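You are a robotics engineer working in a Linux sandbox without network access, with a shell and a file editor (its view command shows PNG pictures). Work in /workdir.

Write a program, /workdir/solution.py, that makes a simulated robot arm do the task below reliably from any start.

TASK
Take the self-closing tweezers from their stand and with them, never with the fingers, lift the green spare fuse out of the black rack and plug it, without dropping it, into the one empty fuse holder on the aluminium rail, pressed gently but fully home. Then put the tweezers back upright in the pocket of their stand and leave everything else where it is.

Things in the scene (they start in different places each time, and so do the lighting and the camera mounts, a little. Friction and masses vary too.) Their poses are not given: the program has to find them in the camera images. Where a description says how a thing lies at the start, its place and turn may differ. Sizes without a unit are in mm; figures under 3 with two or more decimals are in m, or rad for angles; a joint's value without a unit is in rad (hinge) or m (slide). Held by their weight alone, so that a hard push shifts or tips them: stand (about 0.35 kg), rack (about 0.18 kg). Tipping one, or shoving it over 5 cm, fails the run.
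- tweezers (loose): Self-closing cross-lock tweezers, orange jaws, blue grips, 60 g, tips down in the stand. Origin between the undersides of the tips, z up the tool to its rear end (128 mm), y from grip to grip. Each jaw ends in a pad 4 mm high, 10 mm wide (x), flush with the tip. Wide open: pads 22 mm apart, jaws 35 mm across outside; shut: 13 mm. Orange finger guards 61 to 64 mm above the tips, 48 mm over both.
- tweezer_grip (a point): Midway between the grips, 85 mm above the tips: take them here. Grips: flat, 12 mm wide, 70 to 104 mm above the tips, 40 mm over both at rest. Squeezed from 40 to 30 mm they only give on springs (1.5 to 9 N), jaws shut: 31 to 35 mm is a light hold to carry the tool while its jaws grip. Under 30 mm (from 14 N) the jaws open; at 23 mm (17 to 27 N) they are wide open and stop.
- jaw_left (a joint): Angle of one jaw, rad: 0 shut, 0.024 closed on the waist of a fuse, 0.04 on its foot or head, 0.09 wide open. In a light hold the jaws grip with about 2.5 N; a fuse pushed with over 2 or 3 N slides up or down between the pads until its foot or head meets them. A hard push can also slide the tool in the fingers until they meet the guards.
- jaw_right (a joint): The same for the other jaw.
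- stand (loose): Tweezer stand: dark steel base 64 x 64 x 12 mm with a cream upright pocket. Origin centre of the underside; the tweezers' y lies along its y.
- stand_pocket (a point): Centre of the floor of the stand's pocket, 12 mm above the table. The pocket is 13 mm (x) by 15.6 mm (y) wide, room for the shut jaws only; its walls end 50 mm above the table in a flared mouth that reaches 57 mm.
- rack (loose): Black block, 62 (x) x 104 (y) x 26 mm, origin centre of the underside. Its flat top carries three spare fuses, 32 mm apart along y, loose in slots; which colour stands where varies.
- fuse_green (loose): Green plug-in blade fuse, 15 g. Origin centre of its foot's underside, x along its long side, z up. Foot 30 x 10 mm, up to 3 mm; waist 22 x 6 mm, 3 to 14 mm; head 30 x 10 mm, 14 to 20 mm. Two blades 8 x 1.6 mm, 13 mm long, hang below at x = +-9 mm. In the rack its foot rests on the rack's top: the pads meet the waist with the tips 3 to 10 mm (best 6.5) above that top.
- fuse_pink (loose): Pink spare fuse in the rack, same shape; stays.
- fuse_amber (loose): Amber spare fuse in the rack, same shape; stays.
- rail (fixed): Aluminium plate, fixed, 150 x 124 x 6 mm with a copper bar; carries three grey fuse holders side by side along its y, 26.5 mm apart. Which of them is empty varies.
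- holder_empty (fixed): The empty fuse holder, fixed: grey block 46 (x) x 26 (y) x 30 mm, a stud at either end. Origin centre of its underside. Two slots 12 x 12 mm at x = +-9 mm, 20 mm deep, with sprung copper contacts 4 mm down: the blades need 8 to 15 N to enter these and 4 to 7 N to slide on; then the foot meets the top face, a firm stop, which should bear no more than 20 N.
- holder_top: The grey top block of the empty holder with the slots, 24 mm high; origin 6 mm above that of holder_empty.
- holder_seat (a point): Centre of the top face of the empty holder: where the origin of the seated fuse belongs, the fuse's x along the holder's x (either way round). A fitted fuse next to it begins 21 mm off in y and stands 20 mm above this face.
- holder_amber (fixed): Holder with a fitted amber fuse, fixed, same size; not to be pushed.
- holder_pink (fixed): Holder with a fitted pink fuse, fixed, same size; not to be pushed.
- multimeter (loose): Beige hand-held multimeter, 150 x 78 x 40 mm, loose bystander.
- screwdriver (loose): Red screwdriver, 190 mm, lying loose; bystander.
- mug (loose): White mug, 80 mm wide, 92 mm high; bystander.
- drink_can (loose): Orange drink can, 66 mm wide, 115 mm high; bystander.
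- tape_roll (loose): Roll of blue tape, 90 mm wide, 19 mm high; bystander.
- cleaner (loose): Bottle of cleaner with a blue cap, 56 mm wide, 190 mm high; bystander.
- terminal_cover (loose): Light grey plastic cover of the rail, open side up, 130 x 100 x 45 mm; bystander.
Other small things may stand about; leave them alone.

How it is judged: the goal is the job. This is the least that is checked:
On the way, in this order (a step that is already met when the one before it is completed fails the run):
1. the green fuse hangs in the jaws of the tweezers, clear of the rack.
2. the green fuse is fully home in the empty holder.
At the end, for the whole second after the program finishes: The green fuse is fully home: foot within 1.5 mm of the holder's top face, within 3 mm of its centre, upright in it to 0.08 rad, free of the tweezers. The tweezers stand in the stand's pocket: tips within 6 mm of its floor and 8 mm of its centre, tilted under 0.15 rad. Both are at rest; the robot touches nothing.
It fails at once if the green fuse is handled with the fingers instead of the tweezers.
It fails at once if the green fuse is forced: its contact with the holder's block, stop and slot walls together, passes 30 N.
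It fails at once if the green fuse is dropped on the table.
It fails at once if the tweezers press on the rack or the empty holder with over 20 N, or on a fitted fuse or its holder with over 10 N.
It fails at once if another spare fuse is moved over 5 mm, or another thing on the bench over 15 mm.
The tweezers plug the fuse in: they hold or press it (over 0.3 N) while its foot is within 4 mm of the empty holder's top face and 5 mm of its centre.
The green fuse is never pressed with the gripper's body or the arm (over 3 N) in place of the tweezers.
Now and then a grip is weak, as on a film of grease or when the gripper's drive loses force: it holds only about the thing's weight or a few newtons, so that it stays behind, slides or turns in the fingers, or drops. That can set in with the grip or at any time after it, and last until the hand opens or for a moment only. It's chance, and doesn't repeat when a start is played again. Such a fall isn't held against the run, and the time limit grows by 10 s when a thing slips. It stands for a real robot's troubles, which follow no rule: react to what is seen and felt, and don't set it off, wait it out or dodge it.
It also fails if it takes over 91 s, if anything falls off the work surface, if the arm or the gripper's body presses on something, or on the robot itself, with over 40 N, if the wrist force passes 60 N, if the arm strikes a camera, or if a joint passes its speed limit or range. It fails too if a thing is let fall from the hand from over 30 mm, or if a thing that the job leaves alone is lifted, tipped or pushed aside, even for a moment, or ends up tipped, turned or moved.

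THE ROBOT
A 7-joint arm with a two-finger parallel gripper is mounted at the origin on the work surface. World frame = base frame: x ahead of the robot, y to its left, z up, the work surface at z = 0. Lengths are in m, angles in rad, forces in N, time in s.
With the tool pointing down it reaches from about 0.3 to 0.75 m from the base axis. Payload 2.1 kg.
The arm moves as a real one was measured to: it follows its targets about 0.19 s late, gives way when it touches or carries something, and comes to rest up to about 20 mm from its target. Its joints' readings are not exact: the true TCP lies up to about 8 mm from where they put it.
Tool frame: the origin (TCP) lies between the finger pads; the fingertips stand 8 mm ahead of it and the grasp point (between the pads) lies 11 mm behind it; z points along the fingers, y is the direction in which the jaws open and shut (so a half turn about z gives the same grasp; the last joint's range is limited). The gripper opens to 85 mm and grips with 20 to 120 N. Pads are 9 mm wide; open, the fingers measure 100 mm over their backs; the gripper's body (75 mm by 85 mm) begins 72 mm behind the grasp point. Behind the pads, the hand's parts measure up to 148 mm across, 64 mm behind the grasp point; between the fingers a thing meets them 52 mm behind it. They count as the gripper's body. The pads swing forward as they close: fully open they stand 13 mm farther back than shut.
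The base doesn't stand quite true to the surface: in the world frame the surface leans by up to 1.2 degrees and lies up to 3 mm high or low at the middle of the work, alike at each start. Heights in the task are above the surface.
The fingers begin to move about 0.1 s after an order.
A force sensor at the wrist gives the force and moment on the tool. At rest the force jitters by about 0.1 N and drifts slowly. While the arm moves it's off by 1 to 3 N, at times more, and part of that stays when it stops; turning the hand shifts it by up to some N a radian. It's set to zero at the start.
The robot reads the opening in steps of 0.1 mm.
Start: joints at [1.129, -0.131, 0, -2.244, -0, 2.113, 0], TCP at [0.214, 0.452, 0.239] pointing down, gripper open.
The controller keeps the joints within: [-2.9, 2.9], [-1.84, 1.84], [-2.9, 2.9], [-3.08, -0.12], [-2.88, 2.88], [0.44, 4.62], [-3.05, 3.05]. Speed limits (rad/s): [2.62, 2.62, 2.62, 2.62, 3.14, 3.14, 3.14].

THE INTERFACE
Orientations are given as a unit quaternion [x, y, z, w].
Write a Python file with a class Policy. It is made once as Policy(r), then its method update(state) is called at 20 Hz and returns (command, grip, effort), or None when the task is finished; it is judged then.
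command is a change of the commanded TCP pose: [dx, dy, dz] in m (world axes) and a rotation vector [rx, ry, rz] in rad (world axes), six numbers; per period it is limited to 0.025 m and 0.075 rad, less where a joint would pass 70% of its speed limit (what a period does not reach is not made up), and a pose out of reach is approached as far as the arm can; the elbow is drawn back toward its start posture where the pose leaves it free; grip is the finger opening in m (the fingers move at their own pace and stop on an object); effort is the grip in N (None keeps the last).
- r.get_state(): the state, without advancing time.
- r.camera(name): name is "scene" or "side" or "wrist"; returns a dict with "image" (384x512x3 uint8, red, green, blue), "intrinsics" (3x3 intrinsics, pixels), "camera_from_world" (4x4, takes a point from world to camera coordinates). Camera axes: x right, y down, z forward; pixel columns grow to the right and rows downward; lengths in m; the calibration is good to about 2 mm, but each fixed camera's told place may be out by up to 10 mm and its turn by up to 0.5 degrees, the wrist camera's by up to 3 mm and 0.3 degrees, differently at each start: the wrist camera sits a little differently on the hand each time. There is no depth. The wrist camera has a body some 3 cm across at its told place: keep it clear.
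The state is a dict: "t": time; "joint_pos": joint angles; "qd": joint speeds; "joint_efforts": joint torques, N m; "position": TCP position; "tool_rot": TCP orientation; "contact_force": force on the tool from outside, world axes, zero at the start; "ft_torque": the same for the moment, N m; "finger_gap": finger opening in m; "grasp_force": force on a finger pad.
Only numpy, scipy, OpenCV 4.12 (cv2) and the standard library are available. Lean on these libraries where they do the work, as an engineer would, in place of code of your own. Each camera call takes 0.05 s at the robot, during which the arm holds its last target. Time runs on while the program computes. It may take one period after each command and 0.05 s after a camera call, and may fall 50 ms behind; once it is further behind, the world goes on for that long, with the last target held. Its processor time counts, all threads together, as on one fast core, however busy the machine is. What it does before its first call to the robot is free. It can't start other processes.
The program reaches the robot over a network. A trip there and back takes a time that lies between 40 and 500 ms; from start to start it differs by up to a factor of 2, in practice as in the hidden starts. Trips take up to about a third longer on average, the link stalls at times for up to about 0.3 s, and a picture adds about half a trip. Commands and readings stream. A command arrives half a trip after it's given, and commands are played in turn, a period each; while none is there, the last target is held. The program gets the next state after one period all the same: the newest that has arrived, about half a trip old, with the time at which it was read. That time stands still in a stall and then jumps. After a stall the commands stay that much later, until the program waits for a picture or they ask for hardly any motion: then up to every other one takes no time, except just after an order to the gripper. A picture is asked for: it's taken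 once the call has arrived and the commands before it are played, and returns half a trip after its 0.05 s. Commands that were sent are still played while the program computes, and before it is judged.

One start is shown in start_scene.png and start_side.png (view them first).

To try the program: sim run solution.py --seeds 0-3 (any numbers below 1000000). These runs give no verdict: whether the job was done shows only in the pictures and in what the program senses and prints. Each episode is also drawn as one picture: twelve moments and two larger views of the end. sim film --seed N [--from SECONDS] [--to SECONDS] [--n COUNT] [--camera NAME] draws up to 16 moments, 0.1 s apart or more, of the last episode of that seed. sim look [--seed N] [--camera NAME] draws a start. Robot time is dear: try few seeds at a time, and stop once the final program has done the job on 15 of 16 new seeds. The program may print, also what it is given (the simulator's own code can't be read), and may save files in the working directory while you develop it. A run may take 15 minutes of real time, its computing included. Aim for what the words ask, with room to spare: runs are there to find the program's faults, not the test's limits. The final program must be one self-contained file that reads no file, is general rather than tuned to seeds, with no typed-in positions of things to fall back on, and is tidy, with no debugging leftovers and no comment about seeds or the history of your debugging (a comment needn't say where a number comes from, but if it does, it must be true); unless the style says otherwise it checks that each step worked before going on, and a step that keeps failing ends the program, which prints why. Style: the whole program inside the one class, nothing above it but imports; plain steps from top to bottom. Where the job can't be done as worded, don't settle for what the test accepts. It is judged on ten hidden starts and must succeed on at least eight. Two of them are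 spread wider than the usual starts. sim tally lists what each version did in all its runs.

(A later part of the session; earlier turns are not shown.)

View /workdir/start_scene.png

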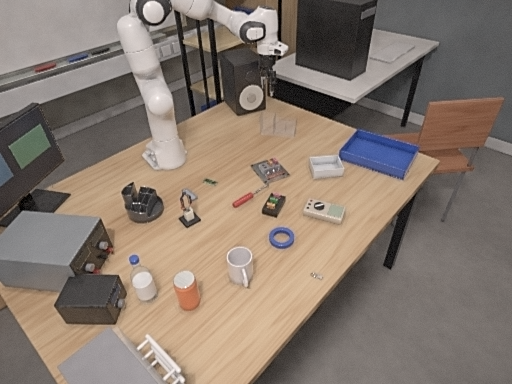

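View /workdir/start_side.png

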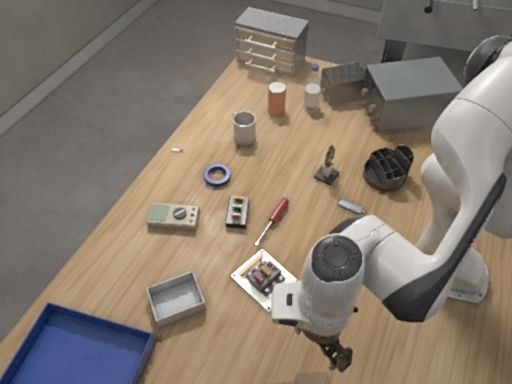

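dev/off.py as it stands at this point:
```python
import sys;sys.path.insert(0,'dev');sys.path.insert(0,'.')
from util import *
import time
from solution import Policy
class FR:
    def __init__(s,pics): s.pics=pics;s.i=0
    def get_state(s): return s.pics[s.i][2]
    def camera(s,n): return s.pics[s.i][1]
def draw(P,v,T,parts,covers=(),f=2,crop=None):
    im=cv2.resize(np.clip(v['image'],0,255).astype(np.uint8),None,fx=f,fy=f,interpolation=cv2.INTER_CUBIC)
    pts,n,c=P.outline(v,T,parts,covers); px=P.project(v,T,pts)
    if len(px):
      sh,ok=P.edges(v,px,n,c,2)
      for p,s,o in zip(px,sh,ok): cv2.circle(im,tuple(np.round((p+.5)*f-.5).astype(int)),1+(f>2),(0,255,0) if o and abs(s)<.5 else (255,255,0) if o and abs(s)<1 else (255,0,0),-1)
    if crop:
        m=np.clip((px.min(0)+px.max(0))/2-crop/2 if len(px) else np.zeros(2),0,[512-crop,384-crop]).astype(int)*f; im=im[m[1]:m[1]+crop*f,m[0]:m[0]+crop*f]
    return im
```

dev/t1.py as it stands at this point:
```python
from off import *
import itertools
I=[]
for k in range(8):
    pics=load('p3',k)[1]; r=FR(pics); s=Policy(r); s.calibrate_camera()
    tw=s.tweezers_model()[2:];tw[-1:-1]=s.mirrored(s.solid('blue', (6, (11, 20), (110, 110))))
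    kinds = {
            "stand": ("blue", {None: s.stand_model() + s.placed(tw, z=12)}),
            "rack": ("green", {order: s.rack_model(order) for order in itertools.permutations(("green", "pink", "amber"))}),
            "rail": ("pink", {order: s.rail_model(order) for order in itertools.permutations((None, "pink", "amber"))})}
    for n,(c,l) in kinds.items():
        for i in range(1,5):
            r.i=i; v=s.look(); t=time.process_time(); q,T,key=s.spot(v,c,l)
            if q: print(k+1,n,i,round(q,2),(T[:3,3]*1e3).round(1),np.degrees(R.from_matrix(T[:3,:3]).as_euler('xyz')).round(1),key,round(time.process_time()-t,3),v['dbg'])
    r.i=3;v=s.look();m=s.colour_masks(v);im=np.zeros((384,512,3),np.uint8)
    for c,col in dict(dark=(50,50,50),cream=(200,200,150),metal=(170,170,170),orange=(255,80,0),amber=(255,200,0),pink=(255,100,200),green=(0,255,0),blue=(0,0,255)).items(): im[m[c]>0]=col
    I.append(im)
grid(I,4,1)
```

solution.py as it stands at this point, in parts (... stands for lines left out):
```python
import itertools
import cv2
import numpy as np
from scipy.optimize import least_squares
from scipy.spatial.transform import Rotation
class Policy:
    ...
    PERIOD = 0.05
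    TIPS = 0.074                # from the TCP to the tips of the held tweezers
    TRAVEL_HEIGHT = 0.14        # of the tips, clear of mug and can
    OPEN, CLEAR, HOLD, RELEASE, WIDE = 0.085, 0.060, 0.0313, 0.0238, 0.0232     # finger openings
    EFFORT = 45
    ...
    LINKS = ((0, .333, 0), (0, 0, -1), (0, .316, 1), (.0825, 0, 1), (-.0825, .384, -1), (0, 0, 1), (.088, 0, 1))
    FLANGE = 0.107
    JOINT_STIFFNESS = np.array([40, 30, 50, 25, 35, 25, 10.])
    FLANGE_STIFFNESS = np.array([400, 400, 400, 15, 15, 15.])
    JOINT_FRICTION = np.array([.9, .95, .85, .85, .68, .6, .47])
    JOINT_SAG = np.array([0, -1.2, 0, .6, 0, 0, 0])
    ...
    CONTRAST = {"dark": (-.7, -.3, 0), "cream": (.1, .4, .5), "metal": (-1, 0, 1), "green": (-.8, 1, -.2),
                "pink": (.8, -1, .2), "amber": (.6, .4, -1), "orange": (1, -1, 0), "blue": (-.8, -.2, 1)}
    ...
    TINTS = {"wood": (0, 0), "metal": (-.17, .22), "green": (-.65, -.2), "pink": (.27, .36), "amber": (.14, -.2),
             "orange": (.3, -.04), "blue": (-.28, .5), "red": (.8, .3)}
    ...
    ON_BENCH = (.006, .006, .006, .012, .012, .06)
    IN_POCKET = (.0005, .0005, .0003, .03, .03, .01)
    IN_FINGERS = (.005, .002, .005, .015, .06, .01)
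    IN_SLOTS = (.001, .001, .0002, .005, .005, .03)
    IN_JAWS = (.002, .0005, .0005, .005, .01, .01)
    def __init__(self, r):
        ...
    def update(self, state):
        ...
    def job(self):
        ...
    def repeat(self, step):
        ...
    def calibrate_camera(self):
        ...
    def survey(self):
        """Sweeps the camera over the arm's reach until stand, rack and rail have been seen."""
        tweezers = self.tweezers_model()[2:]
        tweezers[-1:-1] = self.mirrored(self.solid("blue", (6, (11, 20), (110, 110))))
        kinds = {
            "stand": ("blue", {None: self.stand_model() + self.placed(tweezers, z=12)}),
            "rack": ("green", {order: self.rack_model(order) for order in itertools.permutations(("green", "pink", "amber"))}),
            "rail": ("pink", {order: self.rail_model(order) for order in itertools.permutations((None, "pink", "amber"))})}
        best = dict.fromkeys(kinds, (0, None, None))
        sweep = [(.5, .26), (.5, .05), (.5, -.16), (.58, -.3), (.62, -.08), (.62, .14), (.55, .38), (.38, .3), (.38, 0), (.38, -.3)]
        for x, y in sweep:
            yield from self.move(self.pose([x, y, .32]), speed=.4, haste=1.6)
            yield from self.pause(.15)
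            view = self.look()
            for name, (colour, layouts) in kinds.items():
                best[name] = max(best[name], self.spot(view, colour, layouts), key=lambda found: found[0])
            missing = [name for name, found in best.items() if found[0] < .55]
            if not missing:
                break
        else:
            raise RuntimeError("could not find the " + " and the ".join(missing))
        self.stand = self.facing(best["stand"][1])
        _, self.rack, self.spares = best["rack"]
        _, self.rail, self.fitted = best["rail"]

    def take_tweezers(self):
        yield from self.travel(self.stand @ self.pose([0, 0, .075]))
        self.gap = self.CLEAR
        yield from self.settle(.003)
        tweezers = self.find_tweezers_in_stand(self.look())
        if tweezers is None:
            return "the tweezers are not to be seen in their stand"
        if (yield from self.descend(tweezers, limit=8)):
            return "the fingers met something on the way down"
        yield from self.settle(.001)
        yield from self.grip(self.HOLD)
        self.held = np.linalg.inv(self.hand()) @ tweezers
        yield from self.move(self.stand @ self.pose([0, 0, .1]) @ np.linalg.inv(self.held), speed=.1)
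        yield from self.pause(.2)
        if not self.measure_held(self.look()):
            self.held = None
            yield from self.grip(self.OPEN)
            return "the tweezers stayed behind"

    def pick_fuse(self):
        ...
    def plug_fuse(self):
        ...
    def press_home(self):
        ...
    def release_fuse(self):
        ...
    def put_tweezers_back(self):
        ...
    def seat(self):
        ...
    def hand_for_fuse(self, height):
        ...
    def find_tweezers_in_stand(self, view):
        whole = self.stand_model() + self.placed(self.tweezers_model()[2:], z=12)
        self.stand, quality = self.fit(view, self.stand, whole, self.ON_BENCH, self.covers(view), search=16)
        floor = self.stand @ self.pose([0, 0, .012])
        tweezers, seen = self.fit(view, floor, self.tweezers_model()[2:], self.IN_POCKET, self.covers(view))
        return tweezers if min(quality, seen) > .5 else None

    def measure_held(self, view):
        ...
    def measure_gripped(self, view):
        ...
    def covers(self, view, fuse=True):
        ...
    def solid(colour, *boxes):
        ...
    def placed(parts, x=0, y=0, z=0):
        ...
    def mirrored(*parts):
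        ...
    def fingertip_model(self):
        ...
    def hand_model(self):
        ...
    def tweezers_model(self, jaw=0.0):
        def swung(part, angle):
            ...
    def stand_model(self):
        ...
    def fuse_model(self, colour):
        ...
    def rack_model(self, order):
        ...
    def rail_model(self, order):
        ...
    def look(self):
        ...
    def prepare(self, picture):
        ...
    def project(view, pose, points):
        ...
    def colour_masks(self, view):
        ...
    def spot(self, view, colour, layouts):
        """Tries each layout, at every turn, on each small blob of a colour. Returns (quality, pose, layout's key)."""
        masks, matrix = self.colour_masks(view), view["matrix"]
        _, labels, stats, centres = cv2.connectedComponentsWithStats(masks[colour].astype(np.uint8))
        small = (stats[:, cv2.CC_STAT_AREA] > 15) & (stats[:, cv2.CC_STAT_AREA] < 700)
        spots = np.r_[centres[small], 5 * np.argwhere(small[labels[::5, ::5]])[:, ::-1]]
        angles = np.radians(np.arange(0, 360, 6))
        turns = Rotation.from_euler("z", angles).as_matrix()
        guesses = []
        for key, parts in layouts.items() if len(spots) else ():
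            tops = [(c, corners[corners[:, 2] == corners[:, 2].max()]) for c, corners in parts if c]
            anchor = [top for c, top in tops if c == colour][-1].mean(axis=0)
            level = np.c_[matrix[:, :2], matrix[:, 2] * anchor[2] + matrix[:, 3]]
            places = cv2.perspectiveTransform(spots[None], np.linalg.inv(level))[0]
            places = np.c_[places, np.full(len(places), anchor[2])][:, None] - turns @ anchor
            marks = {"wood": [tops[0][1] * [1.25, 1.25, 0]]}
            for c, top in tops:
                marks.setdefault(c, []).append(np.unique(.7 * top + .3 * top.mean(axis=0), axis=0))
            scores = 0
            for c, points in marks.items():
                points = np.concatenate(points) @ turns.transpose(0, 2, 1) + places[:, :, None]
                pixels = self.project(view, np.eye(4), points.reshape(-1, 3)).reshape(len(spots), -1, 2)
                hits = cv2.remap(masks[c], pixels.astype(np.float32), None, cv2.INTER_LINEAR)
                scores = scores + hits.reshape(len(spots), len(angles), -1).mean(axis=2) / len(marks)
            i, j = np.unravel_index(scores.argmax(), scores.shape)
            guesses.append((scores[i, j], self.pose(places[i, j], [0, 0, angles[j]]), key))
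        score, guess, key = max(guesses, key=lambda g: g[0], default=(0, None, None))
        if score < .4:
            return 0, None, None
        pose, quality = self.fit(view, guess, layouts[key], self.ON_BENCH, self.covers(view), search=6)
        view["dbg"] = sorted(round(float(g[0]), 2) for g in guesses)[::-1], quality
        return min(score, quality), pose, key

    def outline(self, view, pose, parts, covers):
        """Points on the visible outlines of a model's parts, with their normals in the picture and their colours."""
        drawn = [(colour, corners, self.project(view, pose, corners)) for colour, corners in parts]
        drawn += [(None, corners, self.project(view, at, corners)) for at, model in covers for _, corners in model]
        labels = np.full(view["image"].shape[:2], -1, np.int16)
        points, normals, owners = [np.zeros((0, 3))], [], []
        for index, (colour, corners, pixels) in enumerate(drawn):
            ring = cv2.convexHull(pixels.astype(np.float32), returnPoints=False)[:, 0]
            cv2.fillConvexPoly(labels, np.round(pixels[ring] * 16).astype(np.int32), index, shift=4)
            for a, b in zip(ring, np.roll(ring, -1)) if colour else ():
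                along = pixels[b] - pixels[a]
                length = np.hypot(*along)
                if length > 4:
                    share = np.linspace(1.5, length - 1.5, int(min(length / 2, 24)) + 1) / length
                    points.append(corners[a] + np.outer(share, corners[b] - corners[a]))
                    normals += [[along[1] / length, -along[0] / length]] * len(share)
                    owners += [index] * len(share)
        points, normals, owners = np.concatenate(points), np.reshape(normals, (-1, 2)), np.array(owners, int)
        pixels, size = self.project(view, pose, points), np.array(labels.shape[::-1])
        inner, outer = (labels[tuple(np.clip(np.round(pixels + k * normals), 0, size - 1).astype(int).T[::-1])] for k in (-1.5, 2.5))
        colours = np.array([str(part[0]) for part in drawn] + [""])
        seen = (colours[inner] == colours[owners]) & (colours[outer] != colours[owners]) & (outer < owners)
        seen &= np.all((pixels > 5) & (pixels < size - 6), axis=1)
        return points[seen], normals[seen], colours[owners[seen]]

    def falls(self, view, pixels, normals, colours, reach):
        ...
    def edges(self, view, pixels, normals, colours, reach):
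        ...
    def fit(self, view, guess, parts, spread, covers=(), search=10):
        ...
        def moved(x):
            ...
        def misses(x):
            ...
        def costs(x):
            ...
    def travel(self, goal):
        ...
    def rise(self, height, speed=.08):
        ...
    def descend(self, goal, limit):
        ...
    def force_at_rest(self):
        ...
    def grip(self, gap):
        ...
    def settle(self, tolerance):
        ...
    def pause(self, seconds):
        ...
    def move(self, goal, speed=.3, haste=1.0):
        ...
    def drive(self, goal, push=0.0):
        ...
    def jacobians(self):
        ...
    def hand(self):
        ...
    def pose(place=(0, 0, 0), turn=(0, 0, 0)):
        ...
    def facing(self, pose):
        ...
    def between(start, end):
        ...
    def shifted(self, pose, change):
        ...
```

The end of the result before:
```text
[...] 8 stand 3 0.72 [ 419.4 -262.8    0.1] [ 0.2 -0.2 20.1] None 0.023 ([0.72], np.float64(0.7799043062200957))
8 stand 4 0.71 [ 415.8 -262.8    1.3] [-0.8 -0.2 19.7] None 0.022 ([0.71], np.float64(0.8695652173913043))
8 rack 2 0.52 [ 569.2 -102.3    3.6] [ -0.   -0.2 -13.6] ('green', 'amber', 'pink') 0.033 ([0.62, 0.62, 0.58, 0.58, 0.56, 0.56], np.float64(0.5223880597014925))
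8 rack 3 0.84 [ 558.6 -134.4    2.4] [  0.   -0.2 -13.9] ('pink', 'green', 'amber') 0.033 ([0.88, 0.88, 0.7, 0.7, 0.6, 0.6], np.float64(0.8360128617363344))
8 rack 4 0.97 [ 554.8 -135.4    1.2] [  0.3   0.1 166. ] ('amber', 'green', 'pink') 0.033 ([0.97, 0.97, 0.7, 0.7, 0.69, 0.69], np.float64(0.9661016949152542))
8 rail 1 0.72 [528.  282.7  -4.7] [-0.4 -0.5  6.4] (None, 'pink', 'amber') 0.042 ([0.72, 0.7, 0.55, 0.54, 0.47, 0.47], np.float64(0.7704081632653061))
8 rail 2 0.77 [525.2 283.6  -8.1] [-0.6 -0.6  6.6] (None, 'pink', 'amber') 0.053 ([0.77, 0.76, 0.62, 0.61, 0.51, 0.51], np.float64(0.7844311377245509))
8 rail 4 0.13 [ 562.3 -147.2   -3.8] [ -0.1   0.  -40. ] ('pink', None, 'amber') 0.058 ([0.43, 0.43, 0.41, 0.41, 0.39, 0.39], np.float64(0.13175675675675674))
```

```bash
cd /workdir; python3 - <<'E'
s=open('solution.py').read()
a=s.index("            i, j = np.unravel_index");b=s.index("    def outline(")
s=s[:a]+'''            for quarter in np.split(np.arange(len(angles)), 4):
                i, j = np.unravel_index(scores[:, quarter].argmax(), (len(spots), len(quarter)))
                guesses.append((scores[i, quarter[j]], self.pose(places[i, quarter[j]], [0, 0, angles[quarter[j]]]), key))
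        found = [(0, None, None)]
        for score, guess, key in sorted(guesses, key=lambda g: -g[0])[:4]:
            column, row = self.project(view, guess, np.zeros(3))
            if score > .5 and 50 < column < 462 and row > 25:
                pose, quality = self.fit(view, guess, layouts[key], self.ON_BENCH, self.covers(view), search=6)
                found.append((np.sqrt(score * quality), pose, key))
        view["dbg"] = [round(float(f[0]), 2) for f in found[1:]]
        return max(found, key=lambda f: f[0])

'''+s[b:]
s=s.replace("found[0] < .55","found[0] < .67")
open('solution.py','w').write(s)
E
OMP_NUM_THREADS=1 OPENBLAS_NUM_THREADS=1 python3 dev/t1.py; sed -i 's/s.colour_masks(v)/s.colour_masks(v)/' dev/t1.py
```

```text
1 stand 3 0.77 [ 466.2 -175.2   -5.6] [-1.6 -0.6  5.4] None 0.057 [0.77, 0.77, 0.72, 0.72]
1 stand 4 0.78 [ 462.4 -173.2   -7.7] [-0.5 -0.4  5.9] None 0.076 [0.78, 0.78, 0.73, 0.73]
1 rack 2 0.86 [548.7  35.8   1.9] [   0.5    0.1 -178.9] ('green', 'amber', 'pink') 0.074 [0.86, 0.86, 0.85, 0.85]
1 rack 3 0.87 [545.8  35.2  -3.1] [   0.6   -0.  -178.9] ('green', 'amber', 'pink') 0.069 [0.87, 0.87, 0.85, 0.85]
1 rail 1 0.73 [426.6 199.7  -4.8] [-0.4 -0.7 11.8] (None, 'pink', 'amber') 0.119 [0.73, 0.68, 0.5, 0.31]
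1 rail 2 0.75 [423.5 198.9  -6.5] [-1.2 -0.3 11.8] (None, 'pink', 'amber') 0.134 [0.75, 0.69, 0.4, 0.38]
1 rail 3 0.61 [418.9 197.8  -4.9] [-0.1 -0.1 12.3] (None, 'pink', 'amber') 0.108 [0.61, 0.55]
2 stand 3 0.74 [ 478.  -120.1    0.9] [-0.9 -0.5 30.8] None 0.065 [0.65, 0.65, 0.74, 0.74]
2 rack 2 0.79 [645.7 -32.9   2.4] [   0.2    0.4 -177.4] ('green', 'pink', 'amber') 0.062 [0.79, 0.79, 0.78, 0.78]
2 rack 3 0.85 [641.2 -33.4   1.1] [   0.5    0.4 -177.6] ('green', 'pink', 'amber') 0.064 [0.85, 0.85, 0.83, 0.83]
2 rack 4 0.88 [637.2 -33.2  -2.7] [   0.6    0.1 -177.6] ('green', 'pink', 'amber') 0.058 [0.88, 0.88, 0.84, 0.84]
2 rail 1 0.76 [495.1 185.   -7. ] [  0.   -0.7 -19.4] ('pink', 'amber', None) 0.113 [0.76, 0.67, 0.49, 0.44]
2 rail 2 0.68 [490.3 186.9  -4.1] [  0.1  -0.4 -19.4] ('pink', 'amber', None) 0.12 [0.68, 0.62, 0.6, 0.48]
2 rail 3 0.65 [486.7 187.3  -9.2] [ -0.8  -0.7 -18.2] ('pink', 'amber', None) 0.143 [0.65, 0.61, 0.44, 0.42]
3 stand 3 0.75 [ 424.7 -191.    -4. ] [  0.2   0.9 151. ] None 0.058 [0.75, 0.75, 0.6, 0.6]
3 stand 4 0.76 [ 420.2 -190.3   -2.5] [  0.1   0.7 151.5] None 0.063 [0.76, 0.76, 0.61, 0.61]
3 rack 3 0.87 [ 712.8 -118.6    2.4] [  0.3   0.5 179.2] ('green', 'pink', 'amber') 0.064 [0.87, 0.87, 0.86, 0.86]
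3 rail 1 0.7 [464.8 253.   -6.5] [-0.3 -0.5 -8.5] ('pink', None, 'amber') 0.105 [0.7, 0.65, 0.35, 0.33]
3 rail 2 0.7 [461.3 254.1 -10.9] [-0.5 -0.3 -8.4] ('pink', None, 'amber') 0.12 [0.7, 0.62, 0.65, 0.56]
4 stand 3 0.79 [ 458.2 -174.8   -3.2] [  0.1   0.7 152. ] None 0.062 [0.79, 0.79, 0.53, 0.53]
4 stand 4 0.75 [ 454.4 -174.4   -1.3] [ -0.3   0.9 151.8] None 0.056 [0.75, 0.75, 0.65, 0.65]
4 rack 1 0.62 [480.6 102.3  -0.3] [  0.4  -0.1 -20. ] ('pink', 'green', 'amber') 0.042 [0.62, 0.62]
4 rack 2 0.87 [466.6  70.8  -1.5] [  0.5   0.7 159.9] ('green', 'pink', 'amber') 0.076 [0.87, 0.87, 0.44, 0.44]
4 rack 3 0.94 [463.3  69.8  -1.8] [ -0.4  -0.6 -20.2] ('amber', 'pink', 'green') 0.076 [0.94, 0.94, 0.46, 0.46]
4 rail 1 0.75 [551.7 246.9  -5.2] [ -0.1  -0.6 -22.6] ('amber', 'pink', None) 0.128 [0.75, 0.68, 0.66, 0.55]
4 rail 2 0.69 [548.  248.   -6.7] [ -0.3  -0.7 -22.4] ('amber', 'pink', None) 0.117 [0.69, 0.62, 0.5, 0.45]
5 stand 3 0.77 [ 545.7 -261.6   -5.9] [  0.1   0.4 165.3] None 0.062 [0.77, 0.77, 0.72, 0.72]
5 stand 4 0.78 [ 541.1 -259.1   -3.4] [  0.7   0.6 165.2] None 0.056 [0.78, 0.78, 0.75, 0.75]
5 rack 2 0.87 [592.8 -63.1   2.7] [ -0.3  -0.3 -15.3] ('green', 'amber', 'pink') 0.086 [0.87, 0.87, 0.48, 0.48]
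5 rack 3 0.9 [589.7 -63.9   0.5] [ -0.4  -0.3 -15.3] ('green', 'amber', 'pink') 0.086 [0.9, 0.9, 0.61, 0.61]
5 rack 4 0.92 [585.8 -64.5  -1.4] [ -0.5  -0.3 -15.3] ('green', 'amber', 'pink') 0.078 [0.92, 0.92, 0.82, 0.82]
5 rail 1 0.81 [484.7 203.4  -5.8] [-0.7 -0.6 21.2] (None, 'pink', 'amber') 0.107 [0.81, 0.73, 0.59, 0.53]
5 rail 2 0.72 [481.3 203.8  -6.1] [-1.1 -0.4 21.2] (None, 'pink', 'amber') 0.117 [0.72, 0.65, 0.53, 0.47]
5 rail 3 0.72 [478.2 206.3 -10.4] [-0.2  0.1 21.4] (None, 'pink', 'amber') 0.093 [0.72, 0.63]
6 stand 3 0.43 [ 418.6 -264.3   -2. ] [  0.2   0.8 174.2] None 0.074 [0.41, 0.41, 0.43, 0.43]
6 stand 4 0.78 [ 411.5 -288.2    1. ] [  0.7   0.6 171.4] None 0.059 [0.78, 0.78, 0.76, 0.76]
6 rack 2 0.81 [655.4 -37.3   2.7] [   0.3    0.2 -159.5] ('green', 'amber', 'pink') 0.06 [0.81, 0.81, 0.75, 0.75]
6 rack 3 0.89 [651.1 -38.2   0.9] [   0.8    0.2 -159.8] ('green', 'amber', 'pink') 0.074 [0.89, 0.89, 0.48, 0.48]
6 rack 4 0.85 [647.1 -37.7  -3.2] [   0.6   -0.1 -159.8] ('green', 'amber', 'pink') 0.067 [0.85, 0.85, 0.49, 0.49]
6 rail 1 0.71 [632.6 284.2  -4.8] [ -0.3  -0.2 -20.6] ('pink', 'amber', None) 0.095 [0.71, 0.65, 0.55, 0.51]
7 stand 3 0.76 [ 432.9 -245.6   -6.3] [  0.1   0.8 160.9] None 0.068 [0.76, 0.76, 0.48, 0.48]
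7 stand 4 0.76 [ 427.7 -243.7    0.6] [  0.4   0.8 161.5] None 0.067 [0.76, 0.76, 0.55, 0.55]
7 rack 3 0.79 [ 674.1 -116.4    3.1] [ -0.4  -0.2 -12.5] ('pink', 'green', 'amber') 0.099 [0.79, 0.79, 0.7, 0.7]
7 rail 1 0.74 [642.  216.6  -2.7] [-0.5 -0.9  1. ] ('amber', None, 'pink') 0.097 [0.74, 0.65, 0.39, 0.62]
7 rail 3 0.61 [632.5 218.   -4.4] [0.  0.1 1.6] ('amber', None, 'pink') 0.103 [0.61, 0.53, 0.39]
8 stand 3 0.75 [ 419.4 -262.8    0.1] [ 0.2 -0.2 20.1] None 0.063 [0.75, 0.75, 0.45, 0.45]
8 stand 4 0.78 [ 415.8 -262.8    1.3] [-0.8 -0.2 19.7] None 0.054 [0.78, 0.78, 0.61, 0.61]
8 rack 2 0.57 [ 569.2 -102.3    3.6] [ -0.   -0.2 -13.6] ('green', 'amber', 'pink') 0.044 [0.57, 0.57]
8 rack 3 0.86 [ 558.6 -134.4    2.4] [  0.   -0.2 -13.9] ('pink', 'green', 'amber') 0.076 [0.86, 0.86, 0.81, 0.81]
8 rack 4 0.97 [ 554.8 -135.4    1.2] [  0.3   0.1 166. ] ('amber', 'green', 'pink') 0.072 [0.97, 0.97, 0.58, 0.58]
8 rail 1 0.74 [528.  282.7  -4.7] [-0.4 -0.5  6.4] (None, 'pink', 'amber') 0.093 [0.74, 0.67, 0.63, 0.61]
8 rail 2 0.78 [525.2 283.6  -8.1] [-0.6 -0.6  6.6] (None, 'pink', 'amber') 0.101 [0.78, 0.68, 0.54, 0.46]
```

```bash
cd /workdir; python3 - <<'E'
s=open('solution.py').read()
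s=s.replace('''        view["dbg"] = [round(float(f[0]), 2) for f in found[1:]]\n''','')
s=s.replace('''        self.stand, quality = self.fit(view, self.stand, whole, self.ON_BENCH, self.covers(view), search=16)
''','''        guesses = self.stand, self.facing(self.stand @ self.pose(turn=[0, 0, np.pi / 2]))       # the base is square
        self.stand, quality = max((self.fit(view, guess, whole, self.ON_BENCH, self.covers(view), search=16) for guess in guesses),
                                  key=lambda found: found[1])
''')
s=s.replace('''        if (yield from self.descend(tweezers, limit=8)):''','''        yield from self.move(tweezers @ self.pose([0, 0, .063]))
        if (yield from self.descend(tweezers, limit=8)):''')
open('solution.py','w').write(s)
E
cat > dev/wrap.txt <<'E'


Base = Policy
class Policy(Base):
    def __init__(s, r):
        s.log=[]; s.pics=[]; s.fits=[]; s.step='start'; s.push=0; s.quiet=False
        np.set_printoptions(precision=1,suppress=True,linewidth=200)
        Base.__init__(s, r)
    def update(s, st):
        import pickle,time,traceback,os
        try: c=Base.update(s, st)
        except Exception: print(traceback.format_exc()); c=None
        s.log.append(dict(st,goal=s.path[-1],hand=s.hand(),sent=s.sent,grip=s.gap,step=s.step,push=s.push,trim=s.trim.copy(),held=s.held))
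        if c is None:
            n='data/r_%d_%d.pkl'%(time.time()*1000,os.getpid()); print('FILE',n)
            pickle.dump((s.log,s.pics,s.fits,s.mount,s.told_mount,{k:getattr(s,k,None) for k in ('stand','rack','rail','spares','fitted')}),open(n,'wb'))
        return c
    def drive(s,goal,push=0.):
        s.push=push; return Base.drive(s,goal,push)
    def prepare(s,p):
        s.pics.append(('wrist',p,s.state,s.step)); return Base.prepare(s,p)
    def spot(s,*a):
        s.quiet=True; r=Base.spot(s,*a); s.quiet=False; return r
    def fit(s,view,guess,parts,spread,covers=(),search=10):
        T,q=Base.fit(s,view,guess,parts,spread,covers,search)
        if not s.quiet: s.fits.append(dict(pic=len(s.pics)-1,guess=guess,parts=parts,spread=spread,covers=covers,search=search,T=T,q=q,t=s.state['t'],step=s.step))
        return T,q
    def repeat(s,step):
        s.step=step.__name__; yield from Base.repeat(s,step)
E
cat > dev/run.sh <<'E'
#!/bin/bash
cd /workdir; cat solution.py dev/wrap.txt $2 > dev/logged.py; sim run dev/logged.py --seeds $1 | tee -a data/runs.txt | python3 -c "
import sys,re,os
seed=None
for l in sys.stdin:
    m=re.match(r'seed (\d+):',l)
    if m: seed=m.group(1)
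    m=re.search(r'FILE (\S+)',l)
    if m: os.rename(m.group(1),'data/s%s_%s'%(seed,m.group(1)[7:]))
    elif 'drawn' not in l and 'printed:' not in l: print(l.replace('peaks (forces smoothed over 0.04 s; joint_speed as a share of its limit):',''),end='')
"
E
chmod +x dev/run.sh
cat > dev/rep.py <<'E'
from off import *
def get(seed,i=-1):
    log,pics,fits,mount,told,obj=load('s%s_'%seed,i); s=Policy(FR(pics)); s.mount=mount;s.told_mount=told
    return s,log,pics,fits,obj
def name(f): 
    c=[p[0] for p in f['parts']]; return 'rail' if 'metal' in c else 'stand+' if 'cream' in c and 'blue' in c else 'stand' if 'cream' in c else 'rack' if 'pink' in c else 'fuse' if 'green' in c else 'tw' if 'blue' in c else 'fing'
def loc(A,B): d=np.linalg.inv(A)@B; return (np.r_[d[:3,3],R.from_matrix(d[:3,:3]).as_rotvec()]*1e3).round(1)
if __name__=='__main__':
    s,log,pics,fits,obj=get(sys.argv[1],int(sys.argv[2]) if len(sys.argv)>2 else -1); I=[]
    for f in fits:
        v=s.prepare(pics[f['pic']][1]); print('%.1f'%f['t'],f['step'],name(f),'q=%.2f'%f['q'],loc(f['guess'],f['T']),'in hand',loc(v['hand'],f['T']))
        if name(f)!='fing': I.append(draw(s,v,f['T'],f['parts'],f['covers'],2,200))
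    grid(I,5,1)
    t=[x['t'] for x in log]; e=np.array([loc(x['goal'],x['hand']) for x in log])
    plot([('err xy',t,np.clip(e[:,:2],-4,4)),('err z',t,np.clip(e[:,2],-4,4)),('rot',t,np.clip(e[:,3:],-30,30)),('f',t,[[*x['contact_force'],x['push']] for x in log]),('gap,gf',t,[[x['finger_gap']*1e3,x['grasp_force']] for x in log]),('z',t,[min(.15,x['hand'][2,3]) for x in log]),('trim',t,[x['trim'][:3]*1e3 for x in log])],1,1900,180)
E
dev/run.sh 0; python3 dev/rep.py 0
```

View /workdir/pics/m.png

View /workdir/pics/p.png

```text
seed 0: ran (60.54 s, 0.71 s of it while the program computed)
   {'wrist_N': 12.14, 'joint_speed': 0.43}
    Done at 59.0 s.
1 run
0.0 start fing q=0.99 [ 1.7  1.1  1.1 -0.1 -0.   0.3] in hand [ 1.7  1.1 81.4 -0.1 -0.   0.3]
16.9 take_tweezers stand+ q=0.98 [-6.8  2.6  0.2 -7.6 -0.6  7.9] in hand [ -7.2   2.8 -73.9  -4.    1.9  11.5]
16.9 take_tweezers stand+ q=0.48 [ 2.6  6.8 -0.  10.   3.4  9.5] in hand [  -7.2    2.8  -74.1   10.     9.7 1583.9]
16.9 take_tweezers tw q=0.99 [ 0.1  0.2  0.   1.9 -0.5 -1.8] in hand [ -7.1   3.1 -61.9  -2.1   1.5   9.7]
22.6 take_tweezers tw q=0.96 [ 1.2  0.3  0.2  0.5 -1.8 -3. ] in hand [ 0.  -0.3 -1.3  0.3  2.2 -0. ]
26.7 pick_fuse tw q=0.93 [ 0.  -0.   0.1 -0.3 -1.3  0.4] in hand [ 0.1 -0.3 -1.2  0.   0.9  0.4]
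26.7 pick_fuse rack q=0.91 [  2.1   6.5   3.3  -2.1 -16.5   0.3] in hand [  2.1  38.3 -57.6  -1.8 -15.2   0. ]
26.7 pick_fuse fuse q=0.92 [-0.2 -0.   0.  -0.3  0.   5.2] in hand [  1.6   6.3 -31.6  -2.2 -15.2   5.2]
32.5 pick_fuse tw q=0.74 [-0.3  0.7  0.6  6.2  2.   0.1] in hand [-0.2  0.4 -0.6  6.2  2.9  0.5]
32.5 pick_fuse fuse q=0.88 [ 0.2 -0.1 -0.  -0.5 -0.  -0. ] in hand [ 0.4  0.3 -7.4  5.7  2.9  0.4]
37.7 plug_fuse tw q=0.77 [ 0.2 -0.4  0.2 -3.5 -2.8 -5.6] in hand [ 0.  -0.  -0.4  2.7  0.1 -5.2]
37.7 plug_fuse fuse q=0.82 [-0.1  0.2 -0.  -0.6 -0.1 -1.3] in hand [ 0.5  0.1 -7.2  1.5  0.  -6.5]
37.7 plug_fuse rail q=0.83 [-1.1  3.6  0.7 -3.  -2.2  3.8] in hand [  0.2 -23.2 -63.4  -0.4  -2.2   3.4]
46.6 release_fuse tw q=0.86 [ 0.2 -0.8 -0.9 -6.5  1.2 -2.9] in hand [ 0.2 -0.8 -1.3 -3.8  1.3 -8.1]
46.6 release_fuse rail q=0.78 [ 0.2 -0.3  0.  -0.5 -1.2  0.5] in hand [ -0.9 -26.3 -78.5   0.1   3.   -5.3]
46.6 release_fuse fuse q=0.80 [-1.   0.2 -0.  -1.8 -0.1 -8.4] in hand [ -1.6   0.4 -42.5  -1.7   2.9 -13.7]
52.5 put_tweezers_back tw q=0.92 [-0.4  0.2 -0.   1.1  3.6  5.5] in hand [-0.3 -0.6 -1.3 -2.7  4.9 -2.6]
52.5 put_tweezers_back stand q=0.91 [ 0.2  0.2  0.5  0.3 -2.2  0.2] in hand [ -0.2   0.7 -70.8   0.8  -0.   -8.3]
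59.0 put_tweezers_back stand+ q=0.92 [ 0.2 -0.1 -1.3  5.4 -0.3  0.4] in hand [ -3.9  -3.  -90.6  -3.1   7.8  -1.6]
59.0 put_tweezers_back stand+ q=0.51 [-0.1 -0.2 -0.5  7.2 -8.3  1.9] in hand [  -3.9   -3.   -89.8   11.9   12.  1570.6]
59.0 put_tweezers_back tw q=0.85 [-0.2 -0.2 -0.  -1.8  1.2 -0.7] in hand [ -4.   -3.2 -78.6  -4.9   9.   -2.3]
```

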